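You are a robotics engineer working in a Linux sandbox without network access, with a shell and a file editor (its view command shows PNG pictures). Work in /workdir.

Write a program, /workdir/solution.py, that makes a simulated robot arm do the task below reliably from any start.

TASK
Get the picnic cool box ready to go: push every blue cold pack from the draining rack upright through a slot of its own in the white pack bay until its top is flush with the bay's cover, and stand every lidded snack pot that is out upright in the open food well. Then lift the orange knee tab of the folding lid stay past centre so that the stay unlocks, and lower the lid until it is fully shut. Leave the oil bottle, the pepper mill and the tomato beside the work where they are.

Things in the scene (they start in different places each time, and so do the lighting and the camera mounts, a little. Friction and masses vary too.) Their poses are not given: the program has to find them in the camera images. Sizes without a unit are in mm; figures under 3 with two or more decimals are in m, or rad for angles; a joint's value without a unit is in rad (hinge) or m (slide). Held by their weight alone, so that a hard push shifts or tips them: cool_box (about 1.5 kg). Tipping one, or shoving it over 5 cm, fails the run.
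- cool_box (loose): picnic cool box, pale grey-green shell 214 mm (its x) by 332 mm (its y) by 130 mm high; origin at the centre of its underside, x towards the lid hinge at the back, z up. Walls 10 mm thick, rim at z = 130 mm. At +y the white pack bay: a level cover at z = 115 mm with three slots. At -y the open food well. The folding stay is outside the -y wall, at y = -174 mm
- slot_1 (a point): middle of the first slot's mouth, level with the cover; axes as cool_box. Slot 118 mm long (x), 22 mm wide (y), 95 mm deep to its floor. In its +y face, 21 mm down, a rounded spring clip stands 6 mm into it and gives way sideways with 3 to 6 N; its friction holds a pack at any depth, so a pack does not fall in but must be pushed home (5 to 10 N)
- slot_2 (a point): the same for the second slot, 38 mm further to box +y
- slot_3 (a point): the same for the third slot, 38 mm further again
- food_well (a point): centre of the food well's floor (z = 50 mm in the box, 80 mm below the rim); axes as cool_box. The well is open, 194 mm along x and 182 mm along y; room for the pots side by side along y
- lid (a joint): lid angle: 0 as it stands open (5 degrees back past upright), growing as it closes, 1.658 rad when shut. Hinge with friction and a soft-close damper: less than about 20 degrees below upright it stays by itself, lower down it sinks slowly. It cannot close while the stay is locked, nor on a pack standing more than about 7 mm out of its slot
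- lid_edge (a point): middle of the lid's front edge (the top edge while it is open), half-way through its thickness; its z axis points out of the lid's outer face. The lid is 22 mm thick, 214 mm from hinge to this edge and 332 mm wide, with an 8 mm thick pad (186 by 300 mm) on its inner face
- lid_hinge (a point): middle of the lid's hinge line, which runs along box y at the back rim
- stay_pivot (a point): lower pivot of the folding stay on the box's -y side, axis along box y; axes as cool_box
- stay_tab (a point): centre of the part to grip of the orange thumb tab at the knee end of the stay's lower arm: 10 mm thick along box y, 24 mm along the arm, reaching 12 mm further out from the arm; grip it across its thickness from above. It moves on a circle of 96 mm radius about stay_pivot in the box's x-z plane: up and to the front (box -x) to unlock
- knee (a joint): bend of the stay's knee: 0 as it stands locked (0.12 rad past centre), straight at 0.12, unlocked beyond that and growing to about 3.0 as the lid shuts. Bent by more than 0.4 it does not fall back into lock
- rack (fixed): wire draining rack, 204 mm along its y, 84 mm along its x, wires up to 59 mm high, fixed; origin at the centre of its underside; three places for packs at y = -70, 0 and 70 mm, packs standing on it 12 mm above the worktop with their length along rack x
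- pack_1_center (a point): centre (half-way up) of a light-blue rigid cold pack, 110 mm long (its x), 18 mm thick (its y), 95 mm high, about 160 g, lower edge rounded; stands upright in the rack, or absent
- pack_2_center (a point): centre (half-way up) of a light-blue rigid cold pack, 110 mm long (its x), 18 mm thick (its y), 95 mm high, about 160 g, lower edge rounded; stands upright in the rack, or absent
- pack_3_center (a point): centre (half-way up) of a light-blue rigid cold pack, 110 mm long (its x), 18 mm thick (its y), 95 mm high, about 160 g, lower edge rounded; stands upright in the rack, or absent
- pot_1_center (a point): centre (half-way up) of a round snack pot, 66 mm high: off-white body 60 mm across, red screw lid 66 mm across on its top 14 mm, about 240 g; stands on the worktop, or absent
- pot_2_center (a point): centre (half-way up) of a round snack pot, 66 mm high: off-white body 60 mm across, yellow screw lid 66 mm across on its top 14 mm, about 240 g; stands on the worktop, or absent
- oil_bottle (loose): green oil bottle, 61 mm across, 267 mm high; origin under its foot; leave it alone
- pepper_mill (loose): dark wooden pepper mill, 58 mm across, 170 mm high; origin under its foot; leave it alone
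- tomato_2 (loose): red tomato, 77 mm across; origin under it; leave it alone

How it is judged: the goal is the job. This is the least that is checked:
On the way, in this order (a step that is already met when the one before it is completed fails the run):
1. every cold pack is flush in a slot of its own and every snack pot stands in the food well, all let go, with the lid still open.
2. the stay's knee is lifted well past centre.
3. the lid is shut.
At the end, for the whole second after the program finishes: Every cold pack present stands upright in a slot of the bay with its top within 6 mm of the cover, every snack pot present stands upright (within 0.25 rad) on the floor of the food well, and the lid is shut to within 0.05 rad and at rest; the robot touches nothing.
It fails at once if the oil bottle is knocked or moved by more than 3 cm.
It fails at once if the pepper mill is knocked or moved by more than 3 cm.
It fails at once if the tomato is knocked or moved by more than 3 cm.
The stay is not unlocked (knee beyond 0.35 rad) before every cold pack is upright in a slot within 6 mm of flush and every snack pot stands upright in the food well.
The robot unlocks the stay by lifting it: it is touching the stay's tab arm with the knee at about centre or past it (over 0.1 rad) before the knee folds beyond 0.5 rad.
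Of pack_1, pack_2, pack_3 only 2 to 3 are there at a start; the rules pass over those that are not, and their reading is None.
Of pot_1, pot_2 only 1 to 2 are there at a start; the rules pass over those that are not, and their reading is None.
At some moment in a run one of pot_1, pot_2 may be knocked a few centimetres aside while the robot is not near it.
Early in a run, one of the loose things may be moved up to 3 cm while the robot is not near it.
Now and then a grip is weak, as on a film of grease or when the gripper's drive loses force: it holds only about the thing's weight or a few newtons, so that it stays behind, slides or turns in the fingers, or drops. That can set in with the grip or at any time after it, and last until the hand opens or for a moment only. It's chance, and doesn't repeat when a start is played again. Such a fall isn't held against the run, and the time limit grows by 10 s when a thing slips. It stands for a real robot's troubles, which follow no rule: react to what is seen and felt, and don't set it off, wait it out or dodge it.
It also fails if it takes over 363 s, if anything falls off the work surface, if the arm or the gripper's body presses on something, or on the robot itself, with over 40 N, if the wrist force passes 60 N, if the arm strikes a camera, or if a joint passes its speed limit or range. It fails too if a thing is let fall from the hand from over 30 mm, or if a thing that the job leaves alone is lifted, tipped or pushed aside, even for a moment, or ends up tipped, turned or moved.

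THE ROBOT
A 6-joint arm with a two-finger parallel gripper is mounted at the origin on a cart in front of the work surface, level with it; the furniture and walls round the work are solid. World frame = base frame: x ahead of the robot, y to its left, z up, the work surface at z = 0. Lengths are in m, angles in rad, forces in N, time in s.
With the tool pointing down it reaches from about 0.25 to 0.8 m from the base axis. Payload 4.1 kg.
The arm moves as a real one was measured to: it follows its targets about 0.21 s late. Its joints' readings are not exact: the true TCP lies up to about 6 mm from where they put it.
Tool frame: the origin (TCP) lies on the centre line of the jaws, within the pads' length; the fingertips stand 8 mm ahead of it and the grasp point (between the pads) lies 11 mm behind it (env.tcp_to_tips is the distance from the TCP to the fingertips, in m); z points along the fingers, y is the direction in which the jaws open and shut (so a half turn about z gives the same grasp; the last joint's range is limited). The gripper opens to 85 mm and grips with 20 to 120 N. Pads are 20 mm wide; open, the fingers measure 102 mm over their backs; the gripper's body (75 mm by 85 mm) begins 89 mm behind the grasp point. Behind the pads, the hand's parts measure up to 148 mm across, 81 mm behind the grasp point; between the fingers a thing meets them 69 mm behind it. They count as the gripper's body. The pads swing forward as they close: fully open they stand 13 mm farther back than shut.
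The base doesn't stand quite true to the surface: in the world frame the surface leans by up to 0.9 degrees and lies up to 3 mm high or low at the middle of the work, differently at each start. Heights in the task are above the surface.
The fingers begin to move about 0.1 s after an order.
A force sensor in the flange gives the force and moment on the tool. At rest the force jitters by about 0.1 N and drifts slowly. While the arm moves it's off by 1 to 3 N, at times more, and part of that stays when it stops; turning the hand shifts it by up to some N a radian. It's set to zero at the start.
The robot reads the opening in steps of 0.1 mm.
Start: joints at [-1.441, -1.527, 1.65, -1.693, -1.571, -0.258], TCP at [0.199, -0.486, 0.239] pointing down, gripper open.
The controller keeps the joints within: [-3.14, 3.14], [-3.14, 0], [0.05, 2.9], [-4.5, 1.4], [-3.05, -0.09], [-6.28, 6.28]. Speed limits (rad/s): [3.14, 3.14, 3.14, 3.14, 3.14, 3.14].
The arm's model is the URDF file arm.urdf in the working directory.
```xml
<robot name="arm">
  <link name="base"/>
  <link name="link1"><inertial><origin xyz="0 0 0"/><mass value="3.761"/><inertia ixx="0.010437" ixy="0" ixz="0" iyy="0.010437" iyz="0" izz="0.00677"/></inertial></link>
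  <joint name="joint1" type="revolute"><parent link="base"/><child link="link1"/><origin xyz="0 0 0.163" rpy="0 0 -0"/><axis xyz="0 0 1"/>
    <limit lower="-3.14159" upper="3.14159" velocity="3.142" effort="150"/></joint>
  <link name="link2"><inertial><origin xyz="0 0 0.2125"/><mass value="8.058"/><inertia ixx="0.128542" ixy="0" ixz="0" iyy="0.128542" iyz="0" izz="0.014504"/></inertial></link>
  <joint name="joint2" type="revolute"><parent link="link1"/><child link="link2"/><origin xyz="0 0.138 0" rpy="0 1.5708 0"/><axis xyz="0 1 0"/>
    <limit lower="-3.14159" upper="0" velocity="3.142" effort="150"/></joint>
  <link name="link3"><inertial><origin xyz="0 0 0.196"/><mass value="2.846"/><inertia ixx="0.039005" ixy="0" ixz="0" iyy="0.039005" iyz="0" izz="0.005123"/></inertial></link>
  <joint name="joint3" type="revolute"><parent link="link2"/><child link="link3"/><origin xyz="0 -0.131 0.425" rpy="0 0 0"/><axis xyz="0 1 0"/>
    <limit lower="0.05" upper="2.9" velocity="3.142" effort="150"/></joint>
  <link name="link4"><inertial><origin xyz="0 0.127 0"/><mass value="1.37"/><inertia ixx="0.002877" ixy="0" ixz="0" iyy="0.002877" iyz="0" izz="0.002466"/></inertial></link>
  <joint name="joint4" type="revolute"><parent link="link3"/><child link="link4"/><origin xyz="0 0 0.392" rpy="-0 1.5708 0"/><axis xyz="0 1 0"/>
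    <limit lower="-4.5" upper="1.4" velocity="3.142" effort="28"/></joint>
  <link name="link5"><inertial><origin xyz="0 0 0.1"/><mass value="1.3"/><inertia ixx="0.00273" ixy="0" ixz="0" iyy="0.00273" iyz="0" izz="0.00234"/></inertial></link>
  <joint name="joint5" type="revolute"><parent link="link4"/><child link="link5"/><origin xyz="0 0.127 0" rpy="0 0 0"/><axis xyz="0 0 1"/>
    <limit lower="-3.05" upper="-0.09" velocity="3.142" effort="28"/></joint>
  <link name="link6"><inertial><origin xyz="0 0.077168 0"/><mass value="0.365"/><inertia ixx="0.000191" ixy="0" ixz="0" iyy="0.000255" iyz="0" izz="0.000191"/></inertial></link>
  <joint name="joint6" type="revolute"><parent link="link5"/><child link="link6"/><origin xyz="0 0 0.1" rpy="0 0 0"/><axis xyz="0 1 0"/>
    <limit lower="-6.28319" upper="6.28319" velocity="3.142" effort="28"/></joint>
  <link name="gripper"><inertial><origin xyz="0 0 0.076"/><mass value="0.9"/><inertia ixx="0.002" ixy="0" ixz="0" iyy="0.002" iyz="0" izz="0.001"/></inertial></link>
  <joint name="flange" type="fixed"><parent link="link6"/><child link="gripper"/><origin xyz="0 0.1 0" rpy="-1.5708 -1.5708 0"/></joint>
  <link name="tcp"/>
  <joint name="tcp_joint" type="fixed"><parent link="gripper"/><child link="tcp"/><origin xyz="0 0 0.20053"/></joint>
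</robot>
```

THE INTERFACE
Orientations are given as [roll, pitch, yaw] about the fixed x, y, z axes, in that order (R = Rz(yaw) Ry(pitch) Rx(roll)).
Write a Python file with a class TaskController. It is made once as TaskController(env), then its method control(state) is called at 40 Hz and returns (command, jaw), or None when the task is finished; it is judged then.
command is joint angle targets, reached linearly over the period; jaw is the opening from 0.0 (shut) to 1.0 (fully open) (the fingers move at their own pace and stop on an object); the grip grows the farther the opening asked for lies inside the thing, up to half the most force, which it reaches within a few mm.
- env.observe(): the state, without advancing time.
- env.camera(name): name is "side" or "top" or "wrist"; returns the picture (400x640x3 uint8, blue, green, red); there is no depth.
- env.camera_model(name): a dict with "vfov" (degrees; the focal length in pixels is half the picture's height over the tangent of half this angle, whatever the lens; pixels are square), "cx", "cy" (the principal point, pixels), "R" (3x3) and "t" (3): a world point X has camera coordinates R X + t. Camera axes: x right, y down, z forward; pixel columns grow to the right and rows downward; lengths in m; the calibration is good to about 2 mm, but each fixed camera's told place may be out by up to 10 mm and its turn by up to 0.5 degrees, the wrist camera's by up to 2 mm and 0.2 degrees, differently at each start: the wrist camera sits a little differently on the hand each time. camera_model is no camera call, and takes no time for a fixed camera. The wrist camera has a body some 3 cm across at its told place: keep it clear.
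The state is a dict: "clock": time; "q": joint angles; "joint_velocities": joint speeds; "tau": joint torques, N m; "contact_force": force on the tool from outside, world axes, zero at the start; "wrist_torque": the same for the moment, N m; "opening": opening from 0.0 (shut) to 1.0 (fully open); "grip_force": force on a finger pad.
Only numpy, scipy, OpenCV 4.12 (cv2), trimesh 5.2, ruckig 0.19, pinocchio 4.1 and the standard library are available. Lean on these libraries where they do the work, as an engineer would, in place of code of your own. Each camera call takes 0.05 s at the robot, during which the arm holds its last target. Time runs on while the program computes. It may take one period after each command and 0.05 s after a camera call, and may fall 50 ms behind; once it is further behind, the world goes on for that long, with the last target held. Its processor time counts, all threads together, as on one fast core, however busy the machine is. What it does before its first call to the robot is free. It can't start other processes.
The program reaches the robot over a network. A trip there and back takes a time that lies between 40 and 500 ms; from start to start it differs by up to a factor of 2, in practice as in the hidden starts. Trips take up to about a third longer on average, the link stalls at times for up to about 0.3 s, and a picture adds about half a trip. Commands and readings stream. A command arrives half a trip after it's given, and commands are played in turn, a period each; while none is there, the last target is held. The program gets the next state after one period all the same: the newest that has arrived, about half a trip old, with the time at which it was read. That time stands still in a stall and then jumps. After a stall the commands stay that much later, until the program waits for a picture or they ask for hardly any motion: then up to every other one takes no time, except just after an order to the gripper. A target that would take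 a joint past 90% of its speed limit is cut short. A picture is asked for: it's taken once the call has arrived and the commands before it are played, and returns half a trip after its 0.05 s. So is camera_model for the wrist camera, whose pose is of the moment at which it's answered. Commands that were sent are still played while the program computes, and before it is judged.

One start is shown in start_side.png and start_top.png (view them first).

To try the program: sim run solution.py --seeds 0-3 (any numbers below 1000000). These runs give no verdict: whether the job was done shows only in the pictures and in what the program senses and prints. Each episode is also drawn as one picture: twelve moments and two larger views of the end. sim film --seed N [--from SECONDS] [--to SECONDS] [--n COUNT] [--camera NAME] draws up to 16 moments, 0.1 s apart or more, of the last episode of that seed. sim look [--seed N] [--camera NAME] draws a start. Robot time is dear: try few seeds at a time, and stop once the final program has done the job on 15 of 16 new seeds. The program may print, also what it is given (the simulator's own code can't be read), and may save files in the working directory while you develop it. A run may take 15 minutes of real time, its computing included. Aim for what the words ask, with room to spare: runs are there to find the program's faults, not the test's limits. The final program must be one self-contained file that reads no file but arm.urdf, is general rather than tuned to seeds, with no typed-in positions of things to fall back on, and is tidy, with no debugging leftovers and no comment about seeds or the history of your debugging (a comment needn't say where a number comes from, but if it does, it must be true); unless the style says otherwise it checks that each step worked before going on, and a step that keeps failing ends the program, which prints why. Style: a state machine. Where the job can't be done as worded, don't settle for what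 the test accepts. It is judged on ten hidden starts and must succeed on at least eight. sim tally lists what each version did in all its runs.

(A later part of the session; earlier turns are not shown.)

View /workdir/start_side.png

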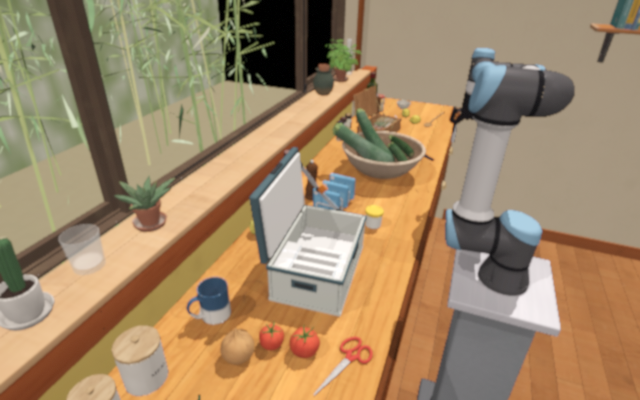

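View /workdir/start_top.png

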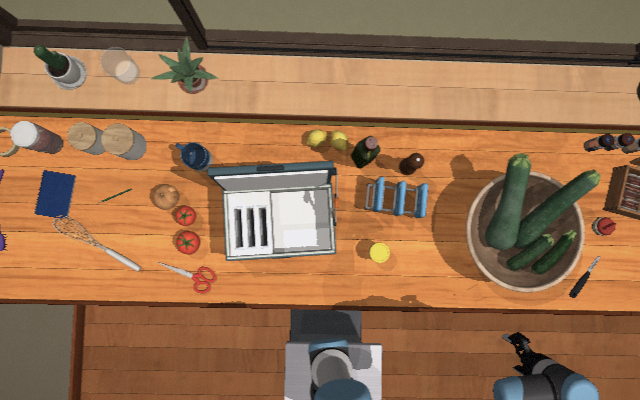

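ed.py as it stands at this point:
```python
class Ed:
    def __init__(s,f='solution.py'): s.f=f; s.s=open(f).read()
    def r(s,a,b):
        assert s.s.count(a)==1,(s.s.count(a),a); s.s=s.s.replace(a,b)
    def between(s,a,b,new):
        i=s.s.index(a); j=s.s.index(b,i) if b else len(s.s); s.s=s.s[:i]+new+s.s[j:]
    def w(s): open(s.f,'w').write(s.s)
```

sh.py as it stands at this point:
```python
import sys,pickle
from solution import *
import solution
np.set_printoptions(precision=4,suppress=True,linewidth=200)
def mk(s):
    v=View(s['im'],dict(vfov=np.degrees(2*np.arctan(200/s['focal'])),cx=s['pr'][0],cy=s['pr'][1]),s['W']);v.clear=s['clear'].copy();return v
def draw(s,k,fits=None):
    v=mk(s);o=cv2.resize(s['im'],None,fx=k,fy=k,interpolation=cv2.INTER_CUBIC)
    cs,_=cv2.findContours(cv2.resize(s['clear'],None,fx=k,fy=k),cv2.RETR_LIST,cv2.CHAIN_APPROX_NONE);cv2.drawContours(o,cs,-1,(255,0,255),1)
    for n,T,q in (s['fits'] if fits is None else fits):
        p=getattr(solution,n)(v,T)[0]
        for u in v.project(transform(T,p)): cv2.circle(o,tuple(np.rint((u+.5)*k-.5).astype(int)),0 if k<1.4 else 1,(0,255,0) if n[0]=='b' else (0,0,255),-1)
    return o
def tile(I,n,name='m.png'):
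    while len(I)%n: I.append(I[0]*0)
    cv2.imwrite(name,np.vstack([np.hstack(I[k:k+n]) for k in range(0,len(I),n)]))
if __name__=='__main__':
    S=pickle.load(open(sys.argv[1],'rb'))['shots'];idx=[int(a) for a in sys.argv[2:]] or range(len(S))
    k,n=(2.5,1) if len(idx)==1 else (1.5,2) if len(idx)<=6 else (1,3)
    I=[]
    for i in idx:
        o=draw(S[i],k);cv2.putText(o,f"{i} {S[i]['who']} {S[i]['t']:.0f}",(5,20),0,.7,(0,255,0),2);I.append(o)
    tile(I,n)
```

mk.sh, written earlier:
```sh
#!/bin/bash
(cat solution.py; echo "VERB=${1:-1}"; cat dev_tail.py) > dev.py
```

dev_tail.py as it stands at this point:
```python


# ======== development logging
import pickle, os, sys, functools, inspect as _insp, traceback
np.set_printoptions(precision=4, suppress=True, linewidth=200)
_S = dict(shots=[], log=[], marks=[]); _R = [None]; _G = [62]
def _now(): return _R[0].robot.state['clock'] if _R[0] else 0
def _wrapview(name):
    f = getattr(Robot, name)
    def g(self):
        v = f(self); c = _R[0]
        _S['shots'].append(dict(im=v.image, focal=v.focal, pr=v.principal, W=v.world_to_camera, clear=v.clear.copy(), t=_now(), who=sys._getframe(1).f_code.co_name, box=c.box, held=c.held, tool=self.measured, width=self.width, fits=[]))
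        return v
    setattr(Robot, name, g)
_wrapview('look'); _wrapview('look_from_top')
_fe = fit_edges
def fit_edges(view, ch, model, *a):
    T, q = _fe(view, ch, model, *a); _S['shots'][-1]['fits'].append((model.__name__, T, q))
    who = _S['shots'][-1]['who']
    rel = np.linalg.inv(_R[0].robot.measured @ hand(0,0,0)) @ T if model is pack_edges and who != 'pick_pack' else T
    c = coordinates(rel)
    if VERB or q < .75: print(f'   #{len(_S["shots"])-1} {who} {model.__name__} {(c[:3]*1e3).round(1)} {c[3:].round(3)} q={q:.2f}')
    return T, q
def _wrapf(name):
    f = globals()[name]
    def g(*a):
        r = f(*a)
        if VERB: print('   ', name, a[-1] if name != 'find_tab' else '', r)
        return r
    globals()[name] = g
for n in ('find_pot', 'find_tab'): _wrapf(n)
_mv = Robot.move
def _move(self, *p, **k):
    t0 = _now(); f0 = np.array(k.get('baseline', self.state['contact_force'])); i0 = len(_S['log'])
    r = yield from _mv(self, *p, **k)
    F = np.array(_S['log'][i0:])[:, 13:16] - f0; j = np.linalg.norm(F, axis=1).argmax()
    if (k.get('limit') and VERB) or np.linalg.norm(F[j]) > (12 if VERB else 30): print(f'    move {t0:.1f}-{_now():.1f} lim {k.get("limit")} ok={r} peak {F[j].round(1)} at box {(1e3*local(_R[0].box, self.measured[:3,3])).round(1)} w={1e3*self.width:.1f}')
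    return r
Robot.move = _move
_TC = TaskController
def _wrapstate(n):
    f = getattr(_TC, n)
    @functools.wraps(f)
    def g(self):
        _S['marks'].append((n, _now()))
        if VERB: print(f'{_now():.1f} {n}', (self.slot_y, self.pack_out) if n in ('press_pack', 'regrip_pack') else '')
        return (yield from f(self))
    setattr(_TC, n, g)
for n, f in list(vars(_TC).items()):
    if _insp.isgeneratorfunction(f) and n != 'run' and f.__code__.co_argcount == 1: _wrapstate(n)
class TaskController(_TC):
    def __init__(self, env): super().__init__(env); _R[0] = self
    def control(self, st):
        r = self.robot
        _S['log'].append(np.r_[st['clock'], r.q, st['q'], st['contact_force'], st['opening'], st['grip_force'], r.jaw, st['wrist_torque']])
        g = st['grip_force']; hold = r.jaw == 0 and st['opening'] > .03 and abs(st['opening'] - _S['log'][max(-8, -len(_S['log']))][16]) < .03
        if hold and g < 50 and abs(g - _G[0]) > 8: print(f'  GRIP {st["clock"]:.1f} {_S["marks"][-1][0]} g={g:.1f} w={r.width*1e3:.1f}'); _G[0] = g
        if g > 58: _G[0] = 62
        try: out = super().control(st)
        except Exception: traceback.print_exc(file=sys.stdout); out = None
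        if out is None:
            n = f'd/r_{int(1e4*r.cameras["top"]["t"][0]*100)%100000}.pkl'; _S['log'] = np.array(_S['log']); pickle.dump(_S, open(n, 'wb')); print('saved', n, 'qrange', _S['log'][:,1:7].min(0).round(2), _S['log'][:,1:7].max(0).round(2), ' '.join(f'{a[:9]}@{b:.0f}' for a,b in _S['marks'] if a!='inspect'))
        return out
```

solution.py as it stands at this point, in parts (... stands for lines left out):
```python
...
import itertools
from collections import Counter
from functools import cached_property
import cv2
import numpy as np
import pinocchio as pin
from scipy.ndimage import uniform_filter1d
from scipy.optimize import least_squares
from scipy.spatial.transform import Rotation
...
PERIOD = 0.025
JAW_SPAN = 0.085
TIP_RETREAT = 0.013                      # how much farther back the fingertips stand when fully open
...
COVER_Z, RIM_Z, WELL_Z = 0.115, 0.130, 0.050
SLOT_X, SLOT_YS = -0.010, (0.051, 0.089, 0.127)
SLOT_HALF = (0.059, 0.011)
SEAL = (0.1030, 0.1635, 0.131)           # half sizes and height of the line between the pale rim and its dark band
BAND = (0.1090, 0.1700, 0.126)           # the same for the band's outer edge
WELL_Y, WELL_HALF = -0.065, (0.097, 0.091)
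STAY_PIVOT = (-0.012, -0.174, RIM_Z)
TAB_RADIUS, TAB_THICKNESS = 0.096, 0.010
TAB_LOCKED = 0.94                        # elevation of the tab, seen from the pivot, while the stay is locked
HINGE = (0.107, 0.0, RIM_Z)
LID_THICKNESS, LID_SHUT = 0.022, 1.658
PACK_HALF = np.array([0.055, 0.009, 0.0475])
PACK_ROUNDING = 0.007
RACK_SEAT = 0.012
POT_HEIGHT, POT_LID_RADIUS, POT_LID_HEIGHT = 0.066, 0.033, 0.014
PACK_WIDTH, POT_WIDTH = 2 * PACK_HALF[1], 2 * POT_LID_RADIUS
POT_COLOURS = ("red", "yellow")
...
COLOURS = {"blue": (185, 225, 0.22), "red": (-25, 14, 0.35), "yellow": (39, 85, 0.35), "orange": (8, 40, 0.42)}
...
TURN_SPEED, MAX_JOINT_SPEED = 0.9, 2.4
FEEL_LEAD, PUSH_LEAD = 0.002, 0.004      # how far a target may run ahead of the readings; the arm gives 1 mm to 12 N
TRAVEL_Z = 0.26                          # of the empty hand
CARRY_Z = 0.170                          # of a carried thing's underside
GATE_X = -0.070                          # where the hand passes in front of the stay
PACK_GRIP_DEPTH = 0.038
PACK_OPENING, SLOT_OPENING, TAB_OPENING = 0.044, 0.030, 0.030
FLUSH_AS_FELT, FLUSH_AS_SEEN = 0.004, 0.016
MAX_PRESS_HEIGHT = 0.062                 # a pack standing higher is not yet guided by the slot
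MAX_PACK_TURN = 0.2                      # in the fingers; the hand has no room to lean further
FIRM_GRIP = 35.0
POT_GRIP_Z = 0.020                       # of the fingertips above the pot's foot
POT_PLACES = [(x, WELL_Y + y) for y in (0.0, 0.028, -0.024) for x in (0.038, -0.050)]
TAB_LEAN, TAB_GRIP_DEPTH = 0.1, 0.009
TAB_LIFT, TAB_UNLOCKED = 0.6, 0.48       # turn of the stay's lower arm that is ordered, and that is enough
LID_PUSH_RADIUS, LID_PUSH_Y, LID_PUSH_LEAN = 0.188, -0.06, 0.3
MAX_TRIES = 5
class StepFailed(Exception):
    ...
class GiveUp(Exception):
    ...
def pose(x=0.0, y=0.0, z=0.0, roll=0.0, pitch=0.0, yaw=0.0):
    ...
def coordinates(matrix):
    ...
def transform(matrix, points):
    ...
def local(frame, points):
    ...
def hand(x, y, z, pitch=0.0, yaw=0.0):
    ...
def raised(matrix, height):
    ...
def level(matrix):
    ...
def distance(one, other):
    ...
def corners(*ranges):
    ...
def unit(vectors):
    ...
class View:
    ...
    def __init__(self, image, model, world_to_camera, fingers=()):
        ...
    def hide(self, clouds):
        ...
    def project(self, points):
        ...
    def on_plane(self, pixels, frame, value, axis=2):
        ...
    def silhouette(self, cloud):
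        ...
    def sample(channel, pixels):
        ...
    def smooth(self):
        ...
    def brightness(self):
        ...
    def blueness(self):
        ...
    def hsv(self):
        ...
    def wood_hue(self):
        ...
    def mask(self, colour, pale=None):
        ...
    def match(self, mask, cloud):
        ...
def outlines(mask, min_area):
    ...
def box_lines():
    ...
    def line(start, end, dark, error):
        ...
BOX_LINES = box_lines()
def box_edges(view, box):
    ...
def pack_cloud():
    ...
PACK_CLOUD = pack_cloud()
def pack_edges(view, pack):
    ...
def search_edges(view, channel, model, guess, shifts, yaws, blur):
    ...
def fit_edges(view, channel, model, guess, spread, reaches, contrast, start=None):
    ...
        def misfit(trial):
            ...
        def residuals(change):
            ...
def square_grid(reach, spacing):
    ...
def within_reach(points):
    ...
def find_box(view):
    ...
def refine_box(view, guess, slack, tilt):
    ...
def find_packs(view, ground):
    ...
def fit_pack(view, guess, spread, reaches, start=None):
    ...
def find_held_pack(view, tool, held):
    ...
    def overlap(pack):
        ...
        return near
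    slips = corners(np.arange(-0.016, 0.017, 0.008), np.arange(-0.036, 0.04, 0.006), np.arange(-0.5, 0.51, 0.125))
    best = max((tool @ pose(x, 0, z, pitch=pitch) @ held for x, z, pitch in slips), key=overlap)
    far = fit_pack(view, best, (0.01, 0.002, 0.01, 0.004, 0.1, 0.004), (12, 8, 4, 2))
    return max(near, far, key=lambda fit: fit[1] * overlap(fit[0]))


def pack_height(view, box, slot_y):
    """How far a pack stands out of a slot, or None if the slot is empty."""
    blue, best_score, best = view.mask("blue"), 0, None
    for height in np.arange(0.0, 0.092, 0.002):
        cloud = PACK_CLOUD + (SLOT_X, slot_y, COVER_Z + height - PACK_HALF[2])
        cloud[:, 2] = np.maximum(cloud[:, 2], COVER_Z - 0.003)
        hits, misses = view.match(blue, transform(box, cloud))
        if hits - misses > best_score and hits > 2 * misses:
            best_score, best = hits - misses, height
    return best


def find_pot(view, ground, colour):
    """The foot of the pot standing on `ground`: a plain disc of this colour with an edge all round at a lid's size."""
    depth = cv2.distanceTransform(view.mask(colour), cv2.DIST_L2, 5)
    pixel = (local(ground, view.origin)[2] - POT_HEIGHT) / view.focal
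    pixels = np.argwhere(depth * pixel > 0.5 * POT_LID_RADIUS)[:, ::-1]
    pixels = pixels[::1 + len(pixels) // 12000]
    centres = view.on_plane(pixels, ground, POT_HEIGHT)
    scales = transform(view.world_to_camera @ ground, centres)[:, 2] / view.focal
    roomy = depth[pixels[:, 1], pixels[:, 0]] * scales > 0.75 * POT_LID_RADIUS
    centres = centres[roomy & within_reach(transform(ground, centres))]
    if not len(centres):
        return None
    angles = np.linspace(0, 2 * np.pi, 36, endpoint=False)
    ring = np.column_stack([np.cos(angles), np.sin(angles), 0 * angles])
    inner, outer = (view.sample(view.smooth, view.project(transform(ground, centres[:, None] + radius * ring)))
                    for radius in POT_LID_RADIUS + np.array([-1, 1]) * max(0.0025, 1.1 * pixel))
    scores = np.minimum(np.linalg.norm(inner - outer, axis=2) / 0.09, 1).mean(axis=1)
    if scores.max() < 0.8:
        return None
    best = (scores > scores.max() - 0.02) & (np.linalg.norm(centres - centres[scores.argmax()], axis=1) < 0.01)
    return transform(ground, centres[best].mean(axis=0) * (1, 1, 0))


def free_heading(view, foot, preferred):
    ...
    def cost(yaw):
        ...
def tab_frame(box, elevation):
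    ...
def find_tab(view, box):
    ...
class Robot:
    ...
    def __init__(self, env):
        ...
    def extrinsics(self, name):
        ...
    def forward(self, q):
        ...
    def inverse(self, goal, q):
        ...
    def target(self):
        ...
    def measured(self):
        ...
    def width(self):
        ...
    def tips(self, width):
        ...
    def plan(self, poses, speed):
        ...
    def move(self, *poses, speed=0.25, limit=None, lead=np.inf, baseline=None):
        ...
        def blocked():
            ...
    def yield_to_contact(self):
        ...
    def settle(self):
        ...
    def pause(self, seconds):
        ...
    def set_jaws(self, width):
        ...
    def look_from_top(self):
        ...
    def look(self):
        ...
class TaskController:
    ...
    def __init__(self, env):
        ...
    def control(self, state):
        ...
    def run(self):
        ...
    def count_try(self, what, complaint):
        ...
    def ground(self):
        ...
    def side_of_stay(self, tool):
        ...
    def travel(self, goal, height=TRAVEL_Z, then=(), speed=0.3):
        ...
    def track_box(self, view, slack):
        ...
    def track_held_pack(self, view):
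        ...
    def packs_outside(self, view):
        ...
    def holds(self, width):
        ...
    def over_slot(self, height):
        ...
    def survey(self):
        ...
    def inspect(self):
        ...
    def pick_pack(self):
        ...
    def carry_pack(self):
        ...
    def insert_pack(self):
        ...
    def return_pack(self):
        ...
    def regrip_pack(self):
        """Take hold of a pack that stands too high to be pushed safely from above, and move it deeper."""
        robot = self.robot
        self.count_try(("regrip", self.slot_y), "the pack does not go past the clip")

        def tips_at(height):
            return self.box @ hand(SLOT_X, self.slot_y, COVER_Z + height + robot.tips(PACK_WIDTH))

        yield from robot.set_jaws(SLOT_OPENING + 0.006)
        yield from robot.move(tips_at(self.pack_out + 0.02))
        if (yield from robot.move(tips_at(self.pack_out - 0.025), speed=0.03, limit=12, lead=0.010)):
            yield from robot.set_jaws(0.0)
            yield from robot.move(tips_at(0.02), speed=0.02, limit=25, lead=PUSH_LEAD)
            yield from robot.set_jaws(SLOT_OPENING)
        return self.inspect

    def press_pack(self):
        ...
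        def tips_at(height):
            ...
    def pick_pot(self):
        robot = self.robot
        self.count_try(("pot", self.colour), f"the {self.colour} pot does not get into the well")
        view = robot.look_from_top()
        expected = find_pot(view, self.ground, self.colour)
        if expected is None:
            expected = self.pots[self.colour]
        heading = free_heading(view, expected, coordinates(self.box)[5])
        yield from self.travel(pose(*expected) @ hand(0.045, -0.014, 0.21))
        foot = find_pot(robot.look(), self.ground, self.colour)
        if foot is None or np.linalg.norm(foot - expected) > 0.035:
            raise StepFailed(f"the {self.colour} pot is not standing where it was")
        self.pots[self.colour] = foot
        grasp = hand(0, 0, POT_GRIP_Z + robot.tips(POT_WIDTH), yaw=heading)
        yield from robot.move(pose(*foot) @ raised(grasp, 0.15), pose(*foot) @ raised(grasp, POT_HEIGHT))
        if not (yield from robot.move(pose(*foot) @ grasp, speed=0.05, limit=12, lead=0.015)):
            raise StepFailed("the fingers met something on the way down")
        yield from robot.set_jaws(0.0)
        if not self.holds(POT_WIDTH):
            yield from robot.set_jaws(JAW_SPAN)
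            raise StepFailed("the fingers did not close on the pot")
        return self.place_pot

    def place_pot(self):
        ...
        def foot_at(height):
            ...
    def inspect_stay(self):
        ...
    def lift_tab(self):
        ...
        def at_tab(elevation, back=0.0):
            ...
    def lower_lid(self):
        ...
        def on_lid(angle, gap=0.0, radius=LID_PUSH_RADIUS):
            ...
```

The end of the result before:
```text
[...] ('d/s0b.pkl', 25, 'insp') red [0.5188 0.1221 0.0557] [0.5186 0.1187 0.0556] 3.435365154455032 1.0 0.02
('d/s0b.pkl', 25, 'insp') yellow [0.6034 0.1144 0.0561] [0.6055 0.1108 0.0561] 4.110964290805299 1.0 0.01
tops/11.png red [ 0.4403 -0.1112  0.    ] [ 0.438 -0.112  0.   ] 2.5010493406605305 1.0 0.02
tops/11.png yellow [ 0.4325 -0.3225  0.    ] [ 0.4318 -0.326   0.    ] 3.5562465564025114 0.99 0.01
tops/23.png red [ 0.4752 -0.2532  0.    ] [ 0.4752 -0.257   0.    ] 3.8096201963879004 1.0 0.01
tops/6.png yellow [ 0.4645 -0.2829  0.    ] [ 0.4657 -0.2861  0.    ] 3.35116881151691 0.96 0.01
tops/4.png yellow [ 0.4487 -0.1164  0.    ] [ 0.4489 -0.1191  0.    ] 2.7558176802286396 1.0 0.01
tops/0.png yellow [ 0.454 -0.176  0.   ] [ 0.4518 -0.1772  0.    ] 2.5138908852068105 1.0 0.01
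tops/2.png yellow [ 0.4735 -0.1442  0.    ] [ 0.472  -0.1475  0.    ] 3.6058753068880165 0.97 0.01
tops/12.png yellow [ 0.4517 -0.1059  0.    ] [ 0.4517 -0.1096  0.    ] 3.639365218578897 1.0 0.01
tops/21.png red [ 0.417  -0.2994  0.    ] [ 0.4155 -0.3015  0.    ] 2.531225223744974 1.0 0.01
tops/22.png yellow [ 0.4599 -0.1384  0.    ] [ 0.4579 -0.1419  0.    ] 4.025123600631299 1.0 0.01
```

```bash
cd /workdir; python - <<'E'
from ed import Ed
e=Ed()
e.between("def pack_height(","def find_pot",'''def pack_height(view, box, slot_y):
    """How far a pack stands out of a slot, or None if the slot is empty. The pack may lean within its play."""
    blue = view.mask("blue")

    def match(height, along=0.0, across=0.0):
        cloud = PACK_CLOUD + (along, 0, height - PACK_HALF[2])
        cloud[:, 2] = np.maximum(cloud[:, 2], -0.004)
        cloud[:, 1] += across * (cloud[:, 2] + 0.02) / (height + 0.02)
        return view.match(blue, transform(box @ pose(SLOT_X, slot_y, COVER_Z), cloud))

    hits, misses = match(0.0)
    if hits < 0.5 * misses:
        return None
    best = [0.04, 0.0, 0.0]
    ranges = np.arange(0.0, 0.095, 0.003), np.arange(-0.006, 0.0061, 0.002), np.arange(-0.015, 0.0151, 0.001)
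    for axis in (2, 0, 1) * 3:
        best[axis] = max(ranges[axis], key=lambda value: np.subtract(*match(*best[:axis], value, *best[axis + 1:])))
    return best[0]


''')
e.r('''        if expected is None:
            expected = self.pots[self.colour]
''','''        if expected is None:
            expected = self.pots[self.colour]
        elif np.all(abs(local(self.box, expected)[:2]) < BAND[:2]):
            raise StepFailed(f"the {self.colour} pot is in the box but not standing on the well's floor")
''')
e.r("SLOT_OPENING + 0.006","0.05")
e.w()
E
cat > t7.py <<'E'
import old1,glob,time
from sh import *
for f in sorted(glob.glob('d/r_*.pkl')):
    S=pickle.load(open(f,'rb'))['shots'];o='';t=time.time();n=0
    for i,s in enumerate(S):
        if s['who']=='inspect':
            v=mk(s);n+=1;o+=' | '+' '.join('-' if h is None else f'{h*1e3:.0f}' for h in (pack_height(v,s['fits'][0][1],y) for y in SLOT_YS))
    print(f,o,round((time.time()-t)/n,2))
E
python t7.py
```

```text
d/r_28467.pkl  | - - - | - 30 - | - 3 - | 39 0 - | 36 3 - | 36 3 - 0.12
d/r_32303.pkl  | - - - | - 30 - | - 0 - | 39 0 - | 24 3 - | 33 3 - 0.11
d/r_37772.pkl  | - - - | - 42 - | - 3 - | 42 0 - | 39 0 - | 39 3 - | 33 3 - 0.12
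d/r_43590.pkl  | - - - | - 39 - | - 3 - | 39 0 - | 33 0 - | 24 3 - 0.2
d/r_46298.pkl  | - - - | - - 36 | - - 3 | - 33 3 | - 3 3 | 39 0 3 | 36 0 3 | 36 3 6 | 39 3 3 | 24 3 6 | 36 3 6 | 24 3 0 0.2
d/r_53275.pkl  | - - - | - 33 - | - 3 - | 39 0 - | 36 0 - | 36 3 - | 36 3 - 0.12
d/r_71809.pkl  | - - - | - - 39 | - - 6 | - 42 15 | - 0 3 | 42 3 3 | 36 0 0 | 36 3 6 | 18 3 0 0.16
d/r_83281.pkl  | - - - | - - 39 | - - 0 | - 27 3 | - 0 3 | 33 0 0 | 30 3 0 | 36 3 0 0.16
d/r_91645.pkl  | - - - | - 39 - | - 0 - | 39 0 - | 33 0 - | 39 3 - 0.11
```

```bash
cd /workdir; python - <<'E'
from ed import Ed
e=Ed()
e.between("def pack_height(","def find_pot",'''def pack_height(view, box, slot_y):
    """How far a pack stands out of a slot, or None if it is empty: from above, a higher pack looks longer."""
    centre_line = view.project(transform(box, [(SLOT_X + x, slot_y, COVER_Z) for x in np.linspace(-0.045, 0.045, 9)]))
    for outline in outlines(view.mask("blue"), 600):
        if sum(cv2.pointPolygonTest(outline, tuple(pixel), True) > -3 for pixel in centre_line) > 5:
            length = np.ptp(view.on_plane(outline, box, COVER_Z)[:, 0])
            range_ = local(box, view.origin)[2] - COVER_Z
            return max(0.0, PACK_ROUNDING + range_ * (1 - 2 * PACK_HALF[0] / length))
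    return None


''')
e.w()
E
python t7.py
```

```text
d/r_28467.pkl  | - - - | - 44 - | - 0 - | 41 0 - | 0 0 - | 0 0 - 0.02
d/r_32303.pkl  | - - - | - 46 - | - 0 - | 46 0 - | 0 0 - | 0 0 - 0.01
d/r_37772.pkl  | - - - | - 47 - | - 0 - | 48 0 - | 0 0 - | 0 0 - | 0 0 - 0.01
d/r_43590.pkl  | - - - | - 47 - | - 0 - | 46 0 - | 0 0 - | 0 0 - 0.01
d/r_46298.pkl  | - - - | - - 48 | - - 0 | - 46 0 | - 0 0 | 46 0 0 | 0 2 0 | 0 0 0 | 0 0 0 | 0 0 0 | 0 2 0 | 0 0 0 0.01
d/r_53275.pkl  | - - - | - 40 - | - 0 - | 51 3 - | 0 0 - | 0 0 - | 0 0 - 0.01
d/r_71809.pkl  | - - - | - - 48 | - - 0 | - 47 0 | - 0 0 | 48 0 0 | 0 0 0 | 0 0 0 | 0 0 0 0.01
d/r_83281.pkl  | - - - | - - 45 | - - 0 | - 45 0 | - 0 0 | 45 0 0 | 0 0 0 | 0 0 0 0.01
d/r_91645.pkl  | - - - | - 44 - | - 0 - | 44 0 - | 0 0 - | 0 0 - 0.01
```

```bash
cd /workdir; sed -i 's/FLUSH_AS_SEEN = 0.004, 0.016/FLUSH_AS_SEEN = 0.004, 0.008/' solution.py
sed -i 's/if hold and g < 50/if hold and 2 < g < 50/' dev_tail.py
cat > inj.py <<'E'
_N = Counter(); _OV = [None]
_mv2 = Robot.move
def _imove(self, *p, **k):
    who = sys._getframe(1).f_code.co_name; st = _S['marks'][-1][0]
    key = (st, who, k.get('limit')); _N[key] += 1; act = PLAN.get((*key, _N[key]))
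    if act:
        print('  INJECT', round(_now(), 1), key, act)
        if act[0] == 'pose': p = [p[0] @ pose(*act[1])]
        else: _OV[0] = (_now() + act[1], _now() + act[2], act[3] / 85)
    return (yield from _mv2(self, *p, **k))
Robot.move = _imove
_T2 = TaskController
class TaskController(_T2):
    def control(self, st):
        o = super().control(st)
        if o and _OV[0] and _OV[0][0] <= st['clock'] < _OV[0][1] and o[1] == 0: return o[0], _OV[0][2]
        return o
E
./mk.sh 1
(cat dev.py; echo "PLAN={('carry_pack','carry_pack',None,1):('jaw',0,1.0,22),('pick_pack','pick_pack',12,2):('pose',(0.004,0,-0.02,0,0.1,0)),('pick_pack','pick_pack',12,3):('pose',(0,0,-0.004,0,-0.3,0)),('insert_pack','insert_pack',28,2):('jaw',0.3,20,19.5),('place_pot','travel',None,1):('jaw',1.1,1.5,70),('lift_tab','lift_tab',35,1):('jaw',.8,1.8,14)}"; cat inj.py) > devA.py
(cat dev.py; echo "PLAN={('carry_pack','carry_pack',None,1):('jaw',0.9,1.3,22),('insert_pack','insert_pack',10,1):('jaw',0,.5,22),('place_pot','travel',None,1):('jaw',2.6,3.0,70),('lift_tab','lift_tab',35,1):('jaw',0,1.0,14)}"; cat inj.py) > devB.py
sim run devA.py --seeds 17 > A.txt 2>&1; sim run devB.py --seeds 6 > B.txt 2>&1; cat A.txt; grep -v -e box_edges -e find_pot B.txt
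```

```text
seed 17: ran (248.1 s, 1.78 s of it while the program computed)
  peaks (forces smoothed over 0.04 s; joint_speed as a share of its limit): {'wrist_N': 22.2, 'joint_speed': 0.46}
  printed:
    0.0 survey 
       #0 survey box_edges [563.2 177.9   2.1] [ 0.    -0.    -0.038] q=0.93
        find_pot red [ 0.4332 -0.2859  0.0021]
        find_pot yellow None
    0.3 inspect 
       #1 inspect box_edges [575.3 170.8   6.2] [ 0.012  0.002 -0.023] q=0.98
    5.6 pick_pack 
       #2 pick_pack pack_edges [ 612.1 -146.9   58.3] [ 0.012 -0.002  0.044] q=0.98
       #3 pick_pack pack_edges [ 611.2 -147.5   59.5] [-0.     0.003  0.044] q=0.99
        move 11.8-13.5 lim 12 ok=True peak [-0.9  1.2 -0.2] at box [  43.3 -316.4   74.6] w=44.0
    14.2 carry_pack 
      INJECT 14.2 ('carry_pack', 'carry_pack', None) ('jaw', 0, 1.0, 22)
      GRIP 14.4 carry_pack g=47.5 w=15.5
    16.2 s, carry_pack: the pack has slipped out of the fingers
    16.2 return_pack 
    16.9 pick_pack 
       #5 pick_pack pack_edges [ 611.4 -149.6   59.8] [-0.008  0.003  0.041] q=1.00
      INJECT 20.3 ('pick_pack', 'pick_pack', 12) ('pose', (0.004, 0, -0.02, 0, 0.1, 0))
        move 20.3-21.7 lim 12 ok=True peak [ 1.7 -1.6  0.7] at box [  39.6 -318.3   94.9] w=44.0
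      GRIP 22.5 pick_pack g=5.3 w=17.6
    22.6 carry_pack 
       #6 carry_pack pack_edges [ -0.    1.  -17.4] [ 0.    -0.001 -0.001] q=0.30
       #6 carry_pack pack_edges [  8.3   0.6 -37. ] [ 0.001 -0.106 -0.   ] q=0.81
    27.5 insert_pack 
       #7 insert_pack pack_edges [  7.9   0.9 -34.8] [ 0.002 -0.108  0.002] q=0.81
       #7 insert_pack box_edges [575.6 171.4   6. ] [ 0.012  0.002 -0.024] q=1.00
       #8 insert_pack pack_edges [  7.7   1.1 -33.5] [ 0.003 -0.108  0.003] q=0.76
       #8 insert_pack box_edges [575.5 171.2   6.4] [ 0.012  0.002 -0.023] q=0.96
        move 30.3-32.9 lim 10 ok=True peak [ 0.3 -0.2 -1.3] at box [-14.1  88.  188.6] w=13.2
        move 32.9-39.8 lim 28 ok=True peak [-0.2 -3.1  3.6] at box [-14.   87.7 129.7] w=13.2
    40.1 inspect 
       #9 inspect box_edges [575.3 171.6   6.2] [ 0.012  0.002 -0.025] q=0.94
    42.4 press_pack (0.089, np.float64(0.02123132843430716))
        move 44.3-47.4 lim 25 ok=True peak [0.4 1.  1.3] at box [-10.   89.  129.1] w=0.0
        move 47.4-50.2 lim 18 ok=False peak [-6.5 -2.  20.5] at box [ -9.6  89.  121.1] w=0.0
    50.2 inspect 
       #10 inspect box_edges [575.4 171.7   6.5] [ 0.012  0.002 -0.025] q=0.96
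    52.8 pick_pack 
       #11 pick_pack pack_edges [ 610.2 -217.2   57.5] [ 0.011 -0.002  0.042] q=0.99
       #12 pick_pack pack_edges [ 609.3 -217.6   58.8] [0.001 0.002 0.045] q=0.99
      INJECT 59.1 ('pick_pack', 'pick_pack', 12) ('pose', (0, 0, -0.004, 0, -0.3, 0))
        move 59.1-60.9 lim 12 ok=True peak [-1.1 -1.1 -0.3] at box [  43.7 -387.4   78.4] w=44.0
    61.6 carry_pack 
       #13 carry_pack pack_edges [ -2.6   0.8 -18.7] [-0.001  0.011  0.001] q=0.53
       #13 carry_pack pack_edges [ -5.3   0.6 -18.9] [0.003 0.29  0.001] q=0.99
    63.5 s, carry_pack: the pack has turned by 0.29 rad in the fingers
    63.5 return_pack 
        move 65.3-74.1 lim 8 ok=False peak [-10.3   2.4  23.2] at box [  43.4 -387.6   82.7] w=15.4
    74.5 pick_pack 
       #14 pick_pack pack_edges [ 593.9 -220.7   67.3] [0.001 0.    0.038] q=0.84
       #15 pick_pack pack_edges [ 594.6 -220.8   63.4] [-0.     0.001  0.037] q=0.82
        move 79.7-81.4 lim 12 ok=True peak [-0.1 -0.2  1.3] at box [  29.1 -390.9   79.1] w=44.0
    82.1 carry_pack 
       #16 carry_pack pack_edges [ -1.6   0.6 -18.2] [-0.001  0.007  0.001] q=0.55
       #16 carry_pack pack_edges [ -0.8   0.3 -29.2] [0.002 0.242 0.002] q=0.98
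    84.0 s, carry_pack: the pack has turned by 0.24 rad in the fingers
    84.0 return_pack 
        move 85.8-95.2 lim 8 ok=False peak [-0.2  3.9  8.4] at box [  29.  -390.2   82.2] w=15.2
    95.6 pick_pack 
       #17 pick_pack pack_edges [ 593.3 -220.7   62.5] [ 0.001 -0.     0.044] q=0.83
        move 99.4-101.1 lim 12 ok=True peak [-1.1 -0.9 -0.2] at box [  27.7 -390.9   78.2] w=44.0
    101.9 carry_pack 
       #18 carry_pack pack_edges [ -1.6   1.4 -17.9] [-0.001  0.013  0.001] q=0.54
       #18 carry_pack pack_edges [  0.5   1.2 -20.6] [0.005 0.198 0.002] q=0.99
    106.8 insert_pack 
       #19 insert_pack pack_edges [  0.6   1.3 -21.1] [0.008 0.2   0.003] q=0.97
    106.8 s, insert_pack: the pack has turned by 0.20 rad in the fingers
    106.8 return_pack 
        move 111.0-120.1 lim 8 ok=True peak [-1.7  1.7  5.5] at box [  27.8 -390.7   78.3] w=15.1
    120.6 pick_pack 
       #20 pick_pack pack_edges [ 593.4 -220.8   62. ] [0.    0.001 0.047] q=0.86
        move 124.5-126.2 lim 12 ok=True peak [-1.1  0.1 -1.2] at box [  27.9 -391.    77.7] w=44.0
    126.9 carry_pack 
       #21 carry_pack pack_edges [ -1.4   1.6 -16.9] [0.    0.016 0.   ] q=0.54
       #21 carry_pack pack_edges [  0.2   1.4 -18.4] [0.005 0.194 0.001] q=0.94
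    131.8 insert_pack 
       #22 insert_pack pack_edges [  0.2   1.5 -19.9] [0.008 0.194 0.002] q=0.94
       #22 insert_pack box_edges [573.8 171.8   5.8] [ 0.012  0.002 -0.025] q=0.93
       #23 insert_pack pack_edges [  0.3   1.4 -20.5] [0.011 0.196 0.004] q=0.97
       #23 insert_pack box_edges [573.6 171.9   5.7] [ 0.012  0.002 -0.025] q=0.95
        move 134.6-137.2 lim 10 ok=True peak [-0.2 -1.1 -0.2] at box [-14.4  49.8 174.4] w=15.2
      INJECT 137.2 ('insert_pack', 'insert_pack', 28) ('jaw', 0.3, 20, 19.5)
      GRIP 137.7 insert_pack g=10.5 w=15.2
        move 137.2-141.8 lim 28 ok=True peak [-0.8 -0.4  2.5] at box [-14.3  49.8 129.9] w=19.5
    142.1 inspect 
       #24 inspect box_edges [575.2 171.7   6.3] [ 0.012  0.002 -0.026] q=0.87
    144.8 press_pack (0.051, np.float64(0.06061825502776032))
        move 148.6-155.0 lim 25 ok=True peak [-0.1 -0.2  1.2] at box [-10.   51.  129.2] w=19.5
      GRIP 156.8 press_pack g=2.2 w=19.5
      GRIP 157.2 press_pack g=10.4 w=19.5
        move 155.0-157.7 lim 18 ok=False peak [-7.3 -2.2 20.1] at box [ -9.6  51.  121. ] w=0.0
    157.7 inspect 
       #25 inspect box_edges [575.4 171.8   6.3] [ 0.012  0.002 -0.027] q=0.96
        find_pot red None
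    160.3 pick_pot 
        find_pot red [ 0.4043 -0.3243  0.0063]
        find_pot red [ 0.4095 -0.3392  0.0063]
        move 166.1-168.6 lim 12 ok=True peak [-0.5  0.8 -0.7] at box [-152.3 -515.    27.2] w=84.9
    169.3 place_pot 
      INJECT 169.3 ('place_pot', 'travel', None) ('jaw', 1.1, 1.5, 70)
      GRIP 170.6 place_pot g=7.0 w=62.9
        move 169.3-173.6 lim None ok=True peak [  0.9  -0.4 -15. ] at box [ 37.9 -65.1 191.1] w=0.0
    173.6 s, place_pot: the pot slipped out of the fingers
    173.6 inspect 
       #28 inspect box_edges [575.4 171.8   5.7] [ 0.012  0.002 -0.026] q=0.95
        find_pot red None
    176.2 pick_pot 
        find_pot red [ 0.4139 -0.2917  0.0057]
        find_pot red [ 0.4205 -0.3061  0.0057]
        move 181.8-184.1 lim 12 ok=True peak [-0.6 -0.5  1.2] at box [-142.5 -481.4   26.8] w=84.9
    184.8 place_pot 
        move 184.8-189.0 lim None ok=True peak [  0.7  -0.5 -15.1] at box [ 37.8 -65.  190.8] w=62.9
        move 190.8-195.9 lim 7 ok=False peak [-2.7 -0.  20.7] at box [ 38.1 -65.   78.8] w=62.9
    196.3 inspect 
       #31 inspect box_edges [575.6 171.7   6.2] [ 0.012  0.002 -0.025] q=0.95
        find_pot red [0.6137 0.1077 0.0554]
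    198.5 inspect_stay 
       #32 inspect_stay box_edges [570.6 169.6   6.4] [ 0.012  0.002 -0.026] q=0.89
        find_tab  0.9640000000000001
    201.5 lift_tab 
        move 203.5-205.1 lim 12 ok=True peak [-0.1 -1.2  0.9] at box [  42.9 -174.   207.9] w=30.1
      INJECT 205.8 ('lift_tab', 'lift_tab', 35) ('jaw', 0.8, 1.8, 14)
      GRIP 206.8 lift_tab g=44.8 w=4.8
        move 205.8-209.5 lim 35 ok=True peak [-1.3  0.6 -6.3] at box [  -8.3 -174.   225.1] w=0.0
    211.6 s, lift_tab: the tab did not come along
    211.6 inspect_stay 
       #33 inspect_stay box_edges [570.7 169.4   6.6] [ 0.012  0.002 -0.026] q=0.93
        find_tab  0.97
    214.9 lift_tab 
        move 216.8-218.5 lim 12 ok=True peak [-0.3 -0.9 -0.8] at box [  42.4 -174.   208.2] w=30.1
        move 219.2-223.8 lim 35 ok=True peak [  1.5  -1.7 -13.2] at box [  -9.  -173.9  223.4] w=4.7
    225.8 inspect_stay 
       #34 inspect_stay box_edges [571.4 168.8   6.5] [ 0.012  0.002 -0.016] q=0.94
        find_tab  1.544
    229.1 lower_lid 
        move 231.9-233.9 lim 12 ok=True peak [-0.  -1.   0.8] at box [159.3 -60.  322.9] w=0.0
        move 233.9-241.2 lim 12 ok=True peak [ 2.9  0.6 -1.4] at box [-79. -60. 173.] w=0.0
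        move 241.2-245.1 lim 12 ok=False peak [-8.4  0.1 19.8] at box [-80.4 -60.  157.2] w=0.0
    The cool box is packed and shut.
    saved d/r_91645.pkl qrange [-1.44 -1.95  0.96 -2.71 -1.62 -0.26] [ 0.21 -1.14  2.26 -1.3  -1.3   3.37] survey@0 pick_pack@6 carry_pac@14 return_pa@16 pick_pack@17 carry_pac@23 insert_pa@27 press_pac@42 pick_pack@53 carry_pac@62 return_pa@64 pick_pack@74 carry_pac@82 return_pa@84 pick_pack@96 carry_pac@102 insert_pa@107 return_pa@107 pick_pack@121 carry_pac@127 insert_pa@132 press_pac@145 pick_pot@160 place_pot@169 pick_pot@176 place_pot@185 inspect_s@198 lift_tab@201 inspect_s@212 lift_tab@215 inspect_s@226 lower_lid@229
seed 17 drawn, picture: /workdir/pics/film_16_17.png
1 run
seed 6: ran (225.77 s, 1.77 s of it while the program computed)
  peaks (forces smoothed over 0.04 s; joint_speed as a share of its limit): {'wrist_N': 25.86, 'joint_speed': 0.46}
  printed:
    0.1 survey 
    0.3 inspect 
    5.5 pick_pack 
       #2 pick_pack pack_edges [ 651.  -131.6   61.6] [ 0.     0.    -0.038] q=0.95
        move 10.7-12.5 lim 12 ok=True peak [ 1.2  0.9 -0.2] at box [  89.  -310.1   73.8] w=44.0
    13.2 carry_pack 
      INJECT 13.2 ('carry_pack', 'carry_pack', None) ('jaw', 0.9, 1.3, 22)
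      GRIP 14.3 carry_pack g=29.0 w=15.6
      GRIP 14.4 carry_pack g=17.0 w=16.9
    15.2 s, carry_pack: the pack has slipped out of the fingers
    15.2 return_pack 
    16.2 pick_pack 
       #4 pick_pack pack_edges [ 656.8 -135.3   64.7] [-0.006 -0.01  -0.093] q=0.58
       #5 pick_pack pack_edges [ 656.7 -136.2   62.9] [-0.006  0.001 -0.073] q=0.62
        move 21.4-23.1 lim 12 ok=True peak [-1.7  1.2 -0. ] at box [  94.8 -314.4   75.2] w=44.0
    23.9 carry_pack 
       #6 carry_pack pack_edges [  0.6   2.6 -10.9] [ 0.006 -0.019  0.004] q=0.97
    29.2 insert_pack 
       #7 insert_pack pack_edges [ 0.   3.1 -8.2] [ 0.009 -0.027  0.01 ] q=1.00
       #8 insert_pack pack_edges [ 0.3  3.  -9.8] [ 0.008 -0.024  0.011] q=0.98
      INJECT 32.2 ('insert_pack', 'insert_pack', 10) ('jaw', 0, 0.5, 22)
      GRIP 33.3 insert_pack g=31.4 w=14.5
        move 32.2-35.3 lim 10 ok=True peak [ 0.8 -0.   4.1] at box [-10.  124.2 164.6] w=15.5
        move 35.3-39.5 lim 28 ok=True peak [ 0.1 -2.1  0.1] at box [-10.  124.  129.9] w=15.5
    39.9 inspect 
    42.4 press_pack (0.127, np.float64(0.024556770597915053))
        move 44.5-48.2 lim 25 ok=True peak [ 0.3 -0.6  2.1] at box [ -9.9 127.  129.2] w=0.0
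        move 48.2-51.2 lim 18 ok=False peak [-6.7 -3.1 20.3] at box [ -9.7 127.  121.5] w=0.0
    51.2 inspect 
    53.9 pick_pack 
       #11 pick_pack pack_edges [ 647.2 -201.8   61.6] [-0.004  0.007 -0.039] q=0.97
        move 59.2-60.9 lim 12 ok=True peak [-0.5  0.4  1.3] at box [  86.7 -380.    74.4] w=44.0
    61.7 carry_pack 
       #12 carry_pack pack_edges [  0.5   1.  -17.3] [0.    0.013 0.003] q=0.98
    67.0 insert_pack 
       #13 insert_pack pack_edges [  0.1   1.5 -15.2] [0.001 0.016 0.008] q=0.97
       #14 insert_pack pack_edges [  0.1   1.6 -14.9] [0.001 0.015 0.01 ] q=0.96
        move 70.0-72.8 lim 10 ok=True peak [-1.2 -0.2 -0. ] at box [-10.4  87.4 169.3] w=15.6
        move 72.8-78.4 lim 28 ok=True peak [-0.4 -3.3  3.2] at box [-10.3  87.  129.6] w=15.6
    78.7 inspect 
    81.2 press_pack (0.089, np.float64(0.044145817306740914))
        move 83.1-88.6 lim 25 ok=True peak [-0.1 -0.7  2. ] at box [-10.   89.  129.2] w=0.0
        move 88.6-91.5 lim 18 ok=False peak [-7.8 -3.2 21.1] at box [ -9.7  89.  121.4] w=0.0
    91.5 inspect 
    94.3 pick_pack 
       #17 pick_pack pack_edges [ 640.2 -271.3   61.9] [ 0.001  0.003 -0.043] q=0.97
        move 99.8-101.8 lim 12 ok=True peak [-1.2 -1.2 -0.4] at box [  81.3 -449.9   74.9] w=44.0
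    102.6 carry_pack 
       #18 carry_pack pack_edges [  0.8   0.8 -18.1] [-0.001  0.013  0.004] q=0.93
    107.9 insert_pack 
       #19 insert_pack pack_edges [  0.6   1.2 -16.9] [-0.001  0.018  0.007] q=0.94
       #20 insert_pack pack_edges [  0.6   1.3 -16.8] [-0.001  0.021  0.011] q=0.95
        move 110.9-113.8 lim 10 ok=True peak [-0.3 -1.  -0.3] at box [-11.1  49.7 171.2] w=15.5
        move 113.8-119.7 lim 28 ok=True peak [-0.1 -4.3  3.9] at box [-11.   49.1 129.6] w=15.5
    120.0 inspect 
    122.5 press_pack (0.051, np.float64(0.04590410955537567))
        move 124.4-130.1 lim 25 ok=True peak [ 1.  -0.4  2.2] at box [ -9.9  51.  129.3] w=0.0
        move 130.1-133.0 lim 18 ok=False peak [-6.9 -1.7 22.3] at box [ -9.6  51.  121.7] w=0.0
    133.0 inspect 
    135.7 pick_pot 
        move 141.5-143.9 lim 12 ok=True peak [ 0.5  0.4 -1.1] at box [ -98.  -256.9   21.7] w=84.9
    144.6 place_pot 
      INJECT 144.6 ('place_pot', 'travel', None) ('jaw', 2.6, 3.0, 70)
      GRIP 147.7 place_pot g=47.0 w=63.2
        move 144.6-148.6 lim None ok=True peak [  1.5  -1.3 -16.2] at box [ 37.9 -65.1 191.1] w=0.1
    148.6 s, place_pot: the pot slipped out of the fingers
    148.6 inspect 
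    151.3 pick_pot 
        move 157.4-159.8 lim 12 ok=True peak [ 1.   1.6 -0.4] at box [-112.3 -490.6   22.4] w=84.9
    160.5 place_pot 
        move 160.5-164.5 lim None ok=True peak [ -1.   -2.4 -14. ] at box [-50.2 -37.1 190.8] w=63.4
        move 166.4-172.8 lim 7 ok=False peak [-6.7 -0.4 26.4] at box [-50.  -37.   72.2] w=63.4
    173.2 inspect 
    175.8 inspect_stay 
        find_tab  0.9400000000000001
    179.0 lift_tab 
        move 181.1-182.8 lim 12 ok=True peak [0.7 1.2 0.6] at box [  44.7 -174.   206.6] w=30.1
      INJECT 183.5 ('lift_tab', 'lift_tab', 35) ('jaw', 0, 1.0, 14)
      GRIP 183.7 lift_tab g=44.6 w=5.0
        move 183.5-188.7 lim 35 ok=True peak [ 2.2  3.2 -8.7] at box [  -8.8 -173.8  224.1] w=3.0
    190.7 inspect_stay 
        find_tab  1.42
    194.3 lift_tab 
        move 196.7-198.5 lim 12 ok=True peak [ 1.1 -0.7  0.2] at box [   2.9 -174.   224.1] w=30.1
        move 199.2-200.8 lim 35 ok=True peak [-0.3  1.7  0.1] at box [  -8.3 -173.7  225.2] w=4.8
    202.8 inspect_stay 
        find_tab  1.53
    206.2 lower_lid 
        move 209.1-211.2 lim 12 ok=True peak [0.1 1.1 1.7] at box [159.3 -60.  322.9] w=0.0
        move 211.2-218.5 lim 12 ok=True peak [ 2.3  0.4 -1.1] at box [-79. -60. 173.] w=0.0
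        move 218.5-222.7 lim 12 ok=False peak [-11.3  -0.9  23.7] at box [-80.4 -60.  158.4] w=0.0
    The cool box is packed and shut.
    saved d/r_46298.pkl qrange [-1.44 -1.97  0.98 -2.7  -1.58 -0.26] [ 0.29 -1.01  2.27 -1.31 -1.32  3.46] survey@0 pick_pack@6 carry_pac@13 return_pa@15 pick_pack@16 carry_pac@24 insert_pa@29 press_pac@42 pick_pack@54 carry_pac@62 insert_pa@67 press_pac@81 pick_pack@94 carry_pac@103 insert_pa@108 press_pac@122 pick_pot@136 place_pot@145 pick_pot@151 place_pot@160 inspect_s@176 lift_tab@179 inspect_s@191 lift_tab@194 inspect_s@203 lower_lid@206
seed 6 drawn, picture: /workdir/pics/film_17_6.png
1 run
```

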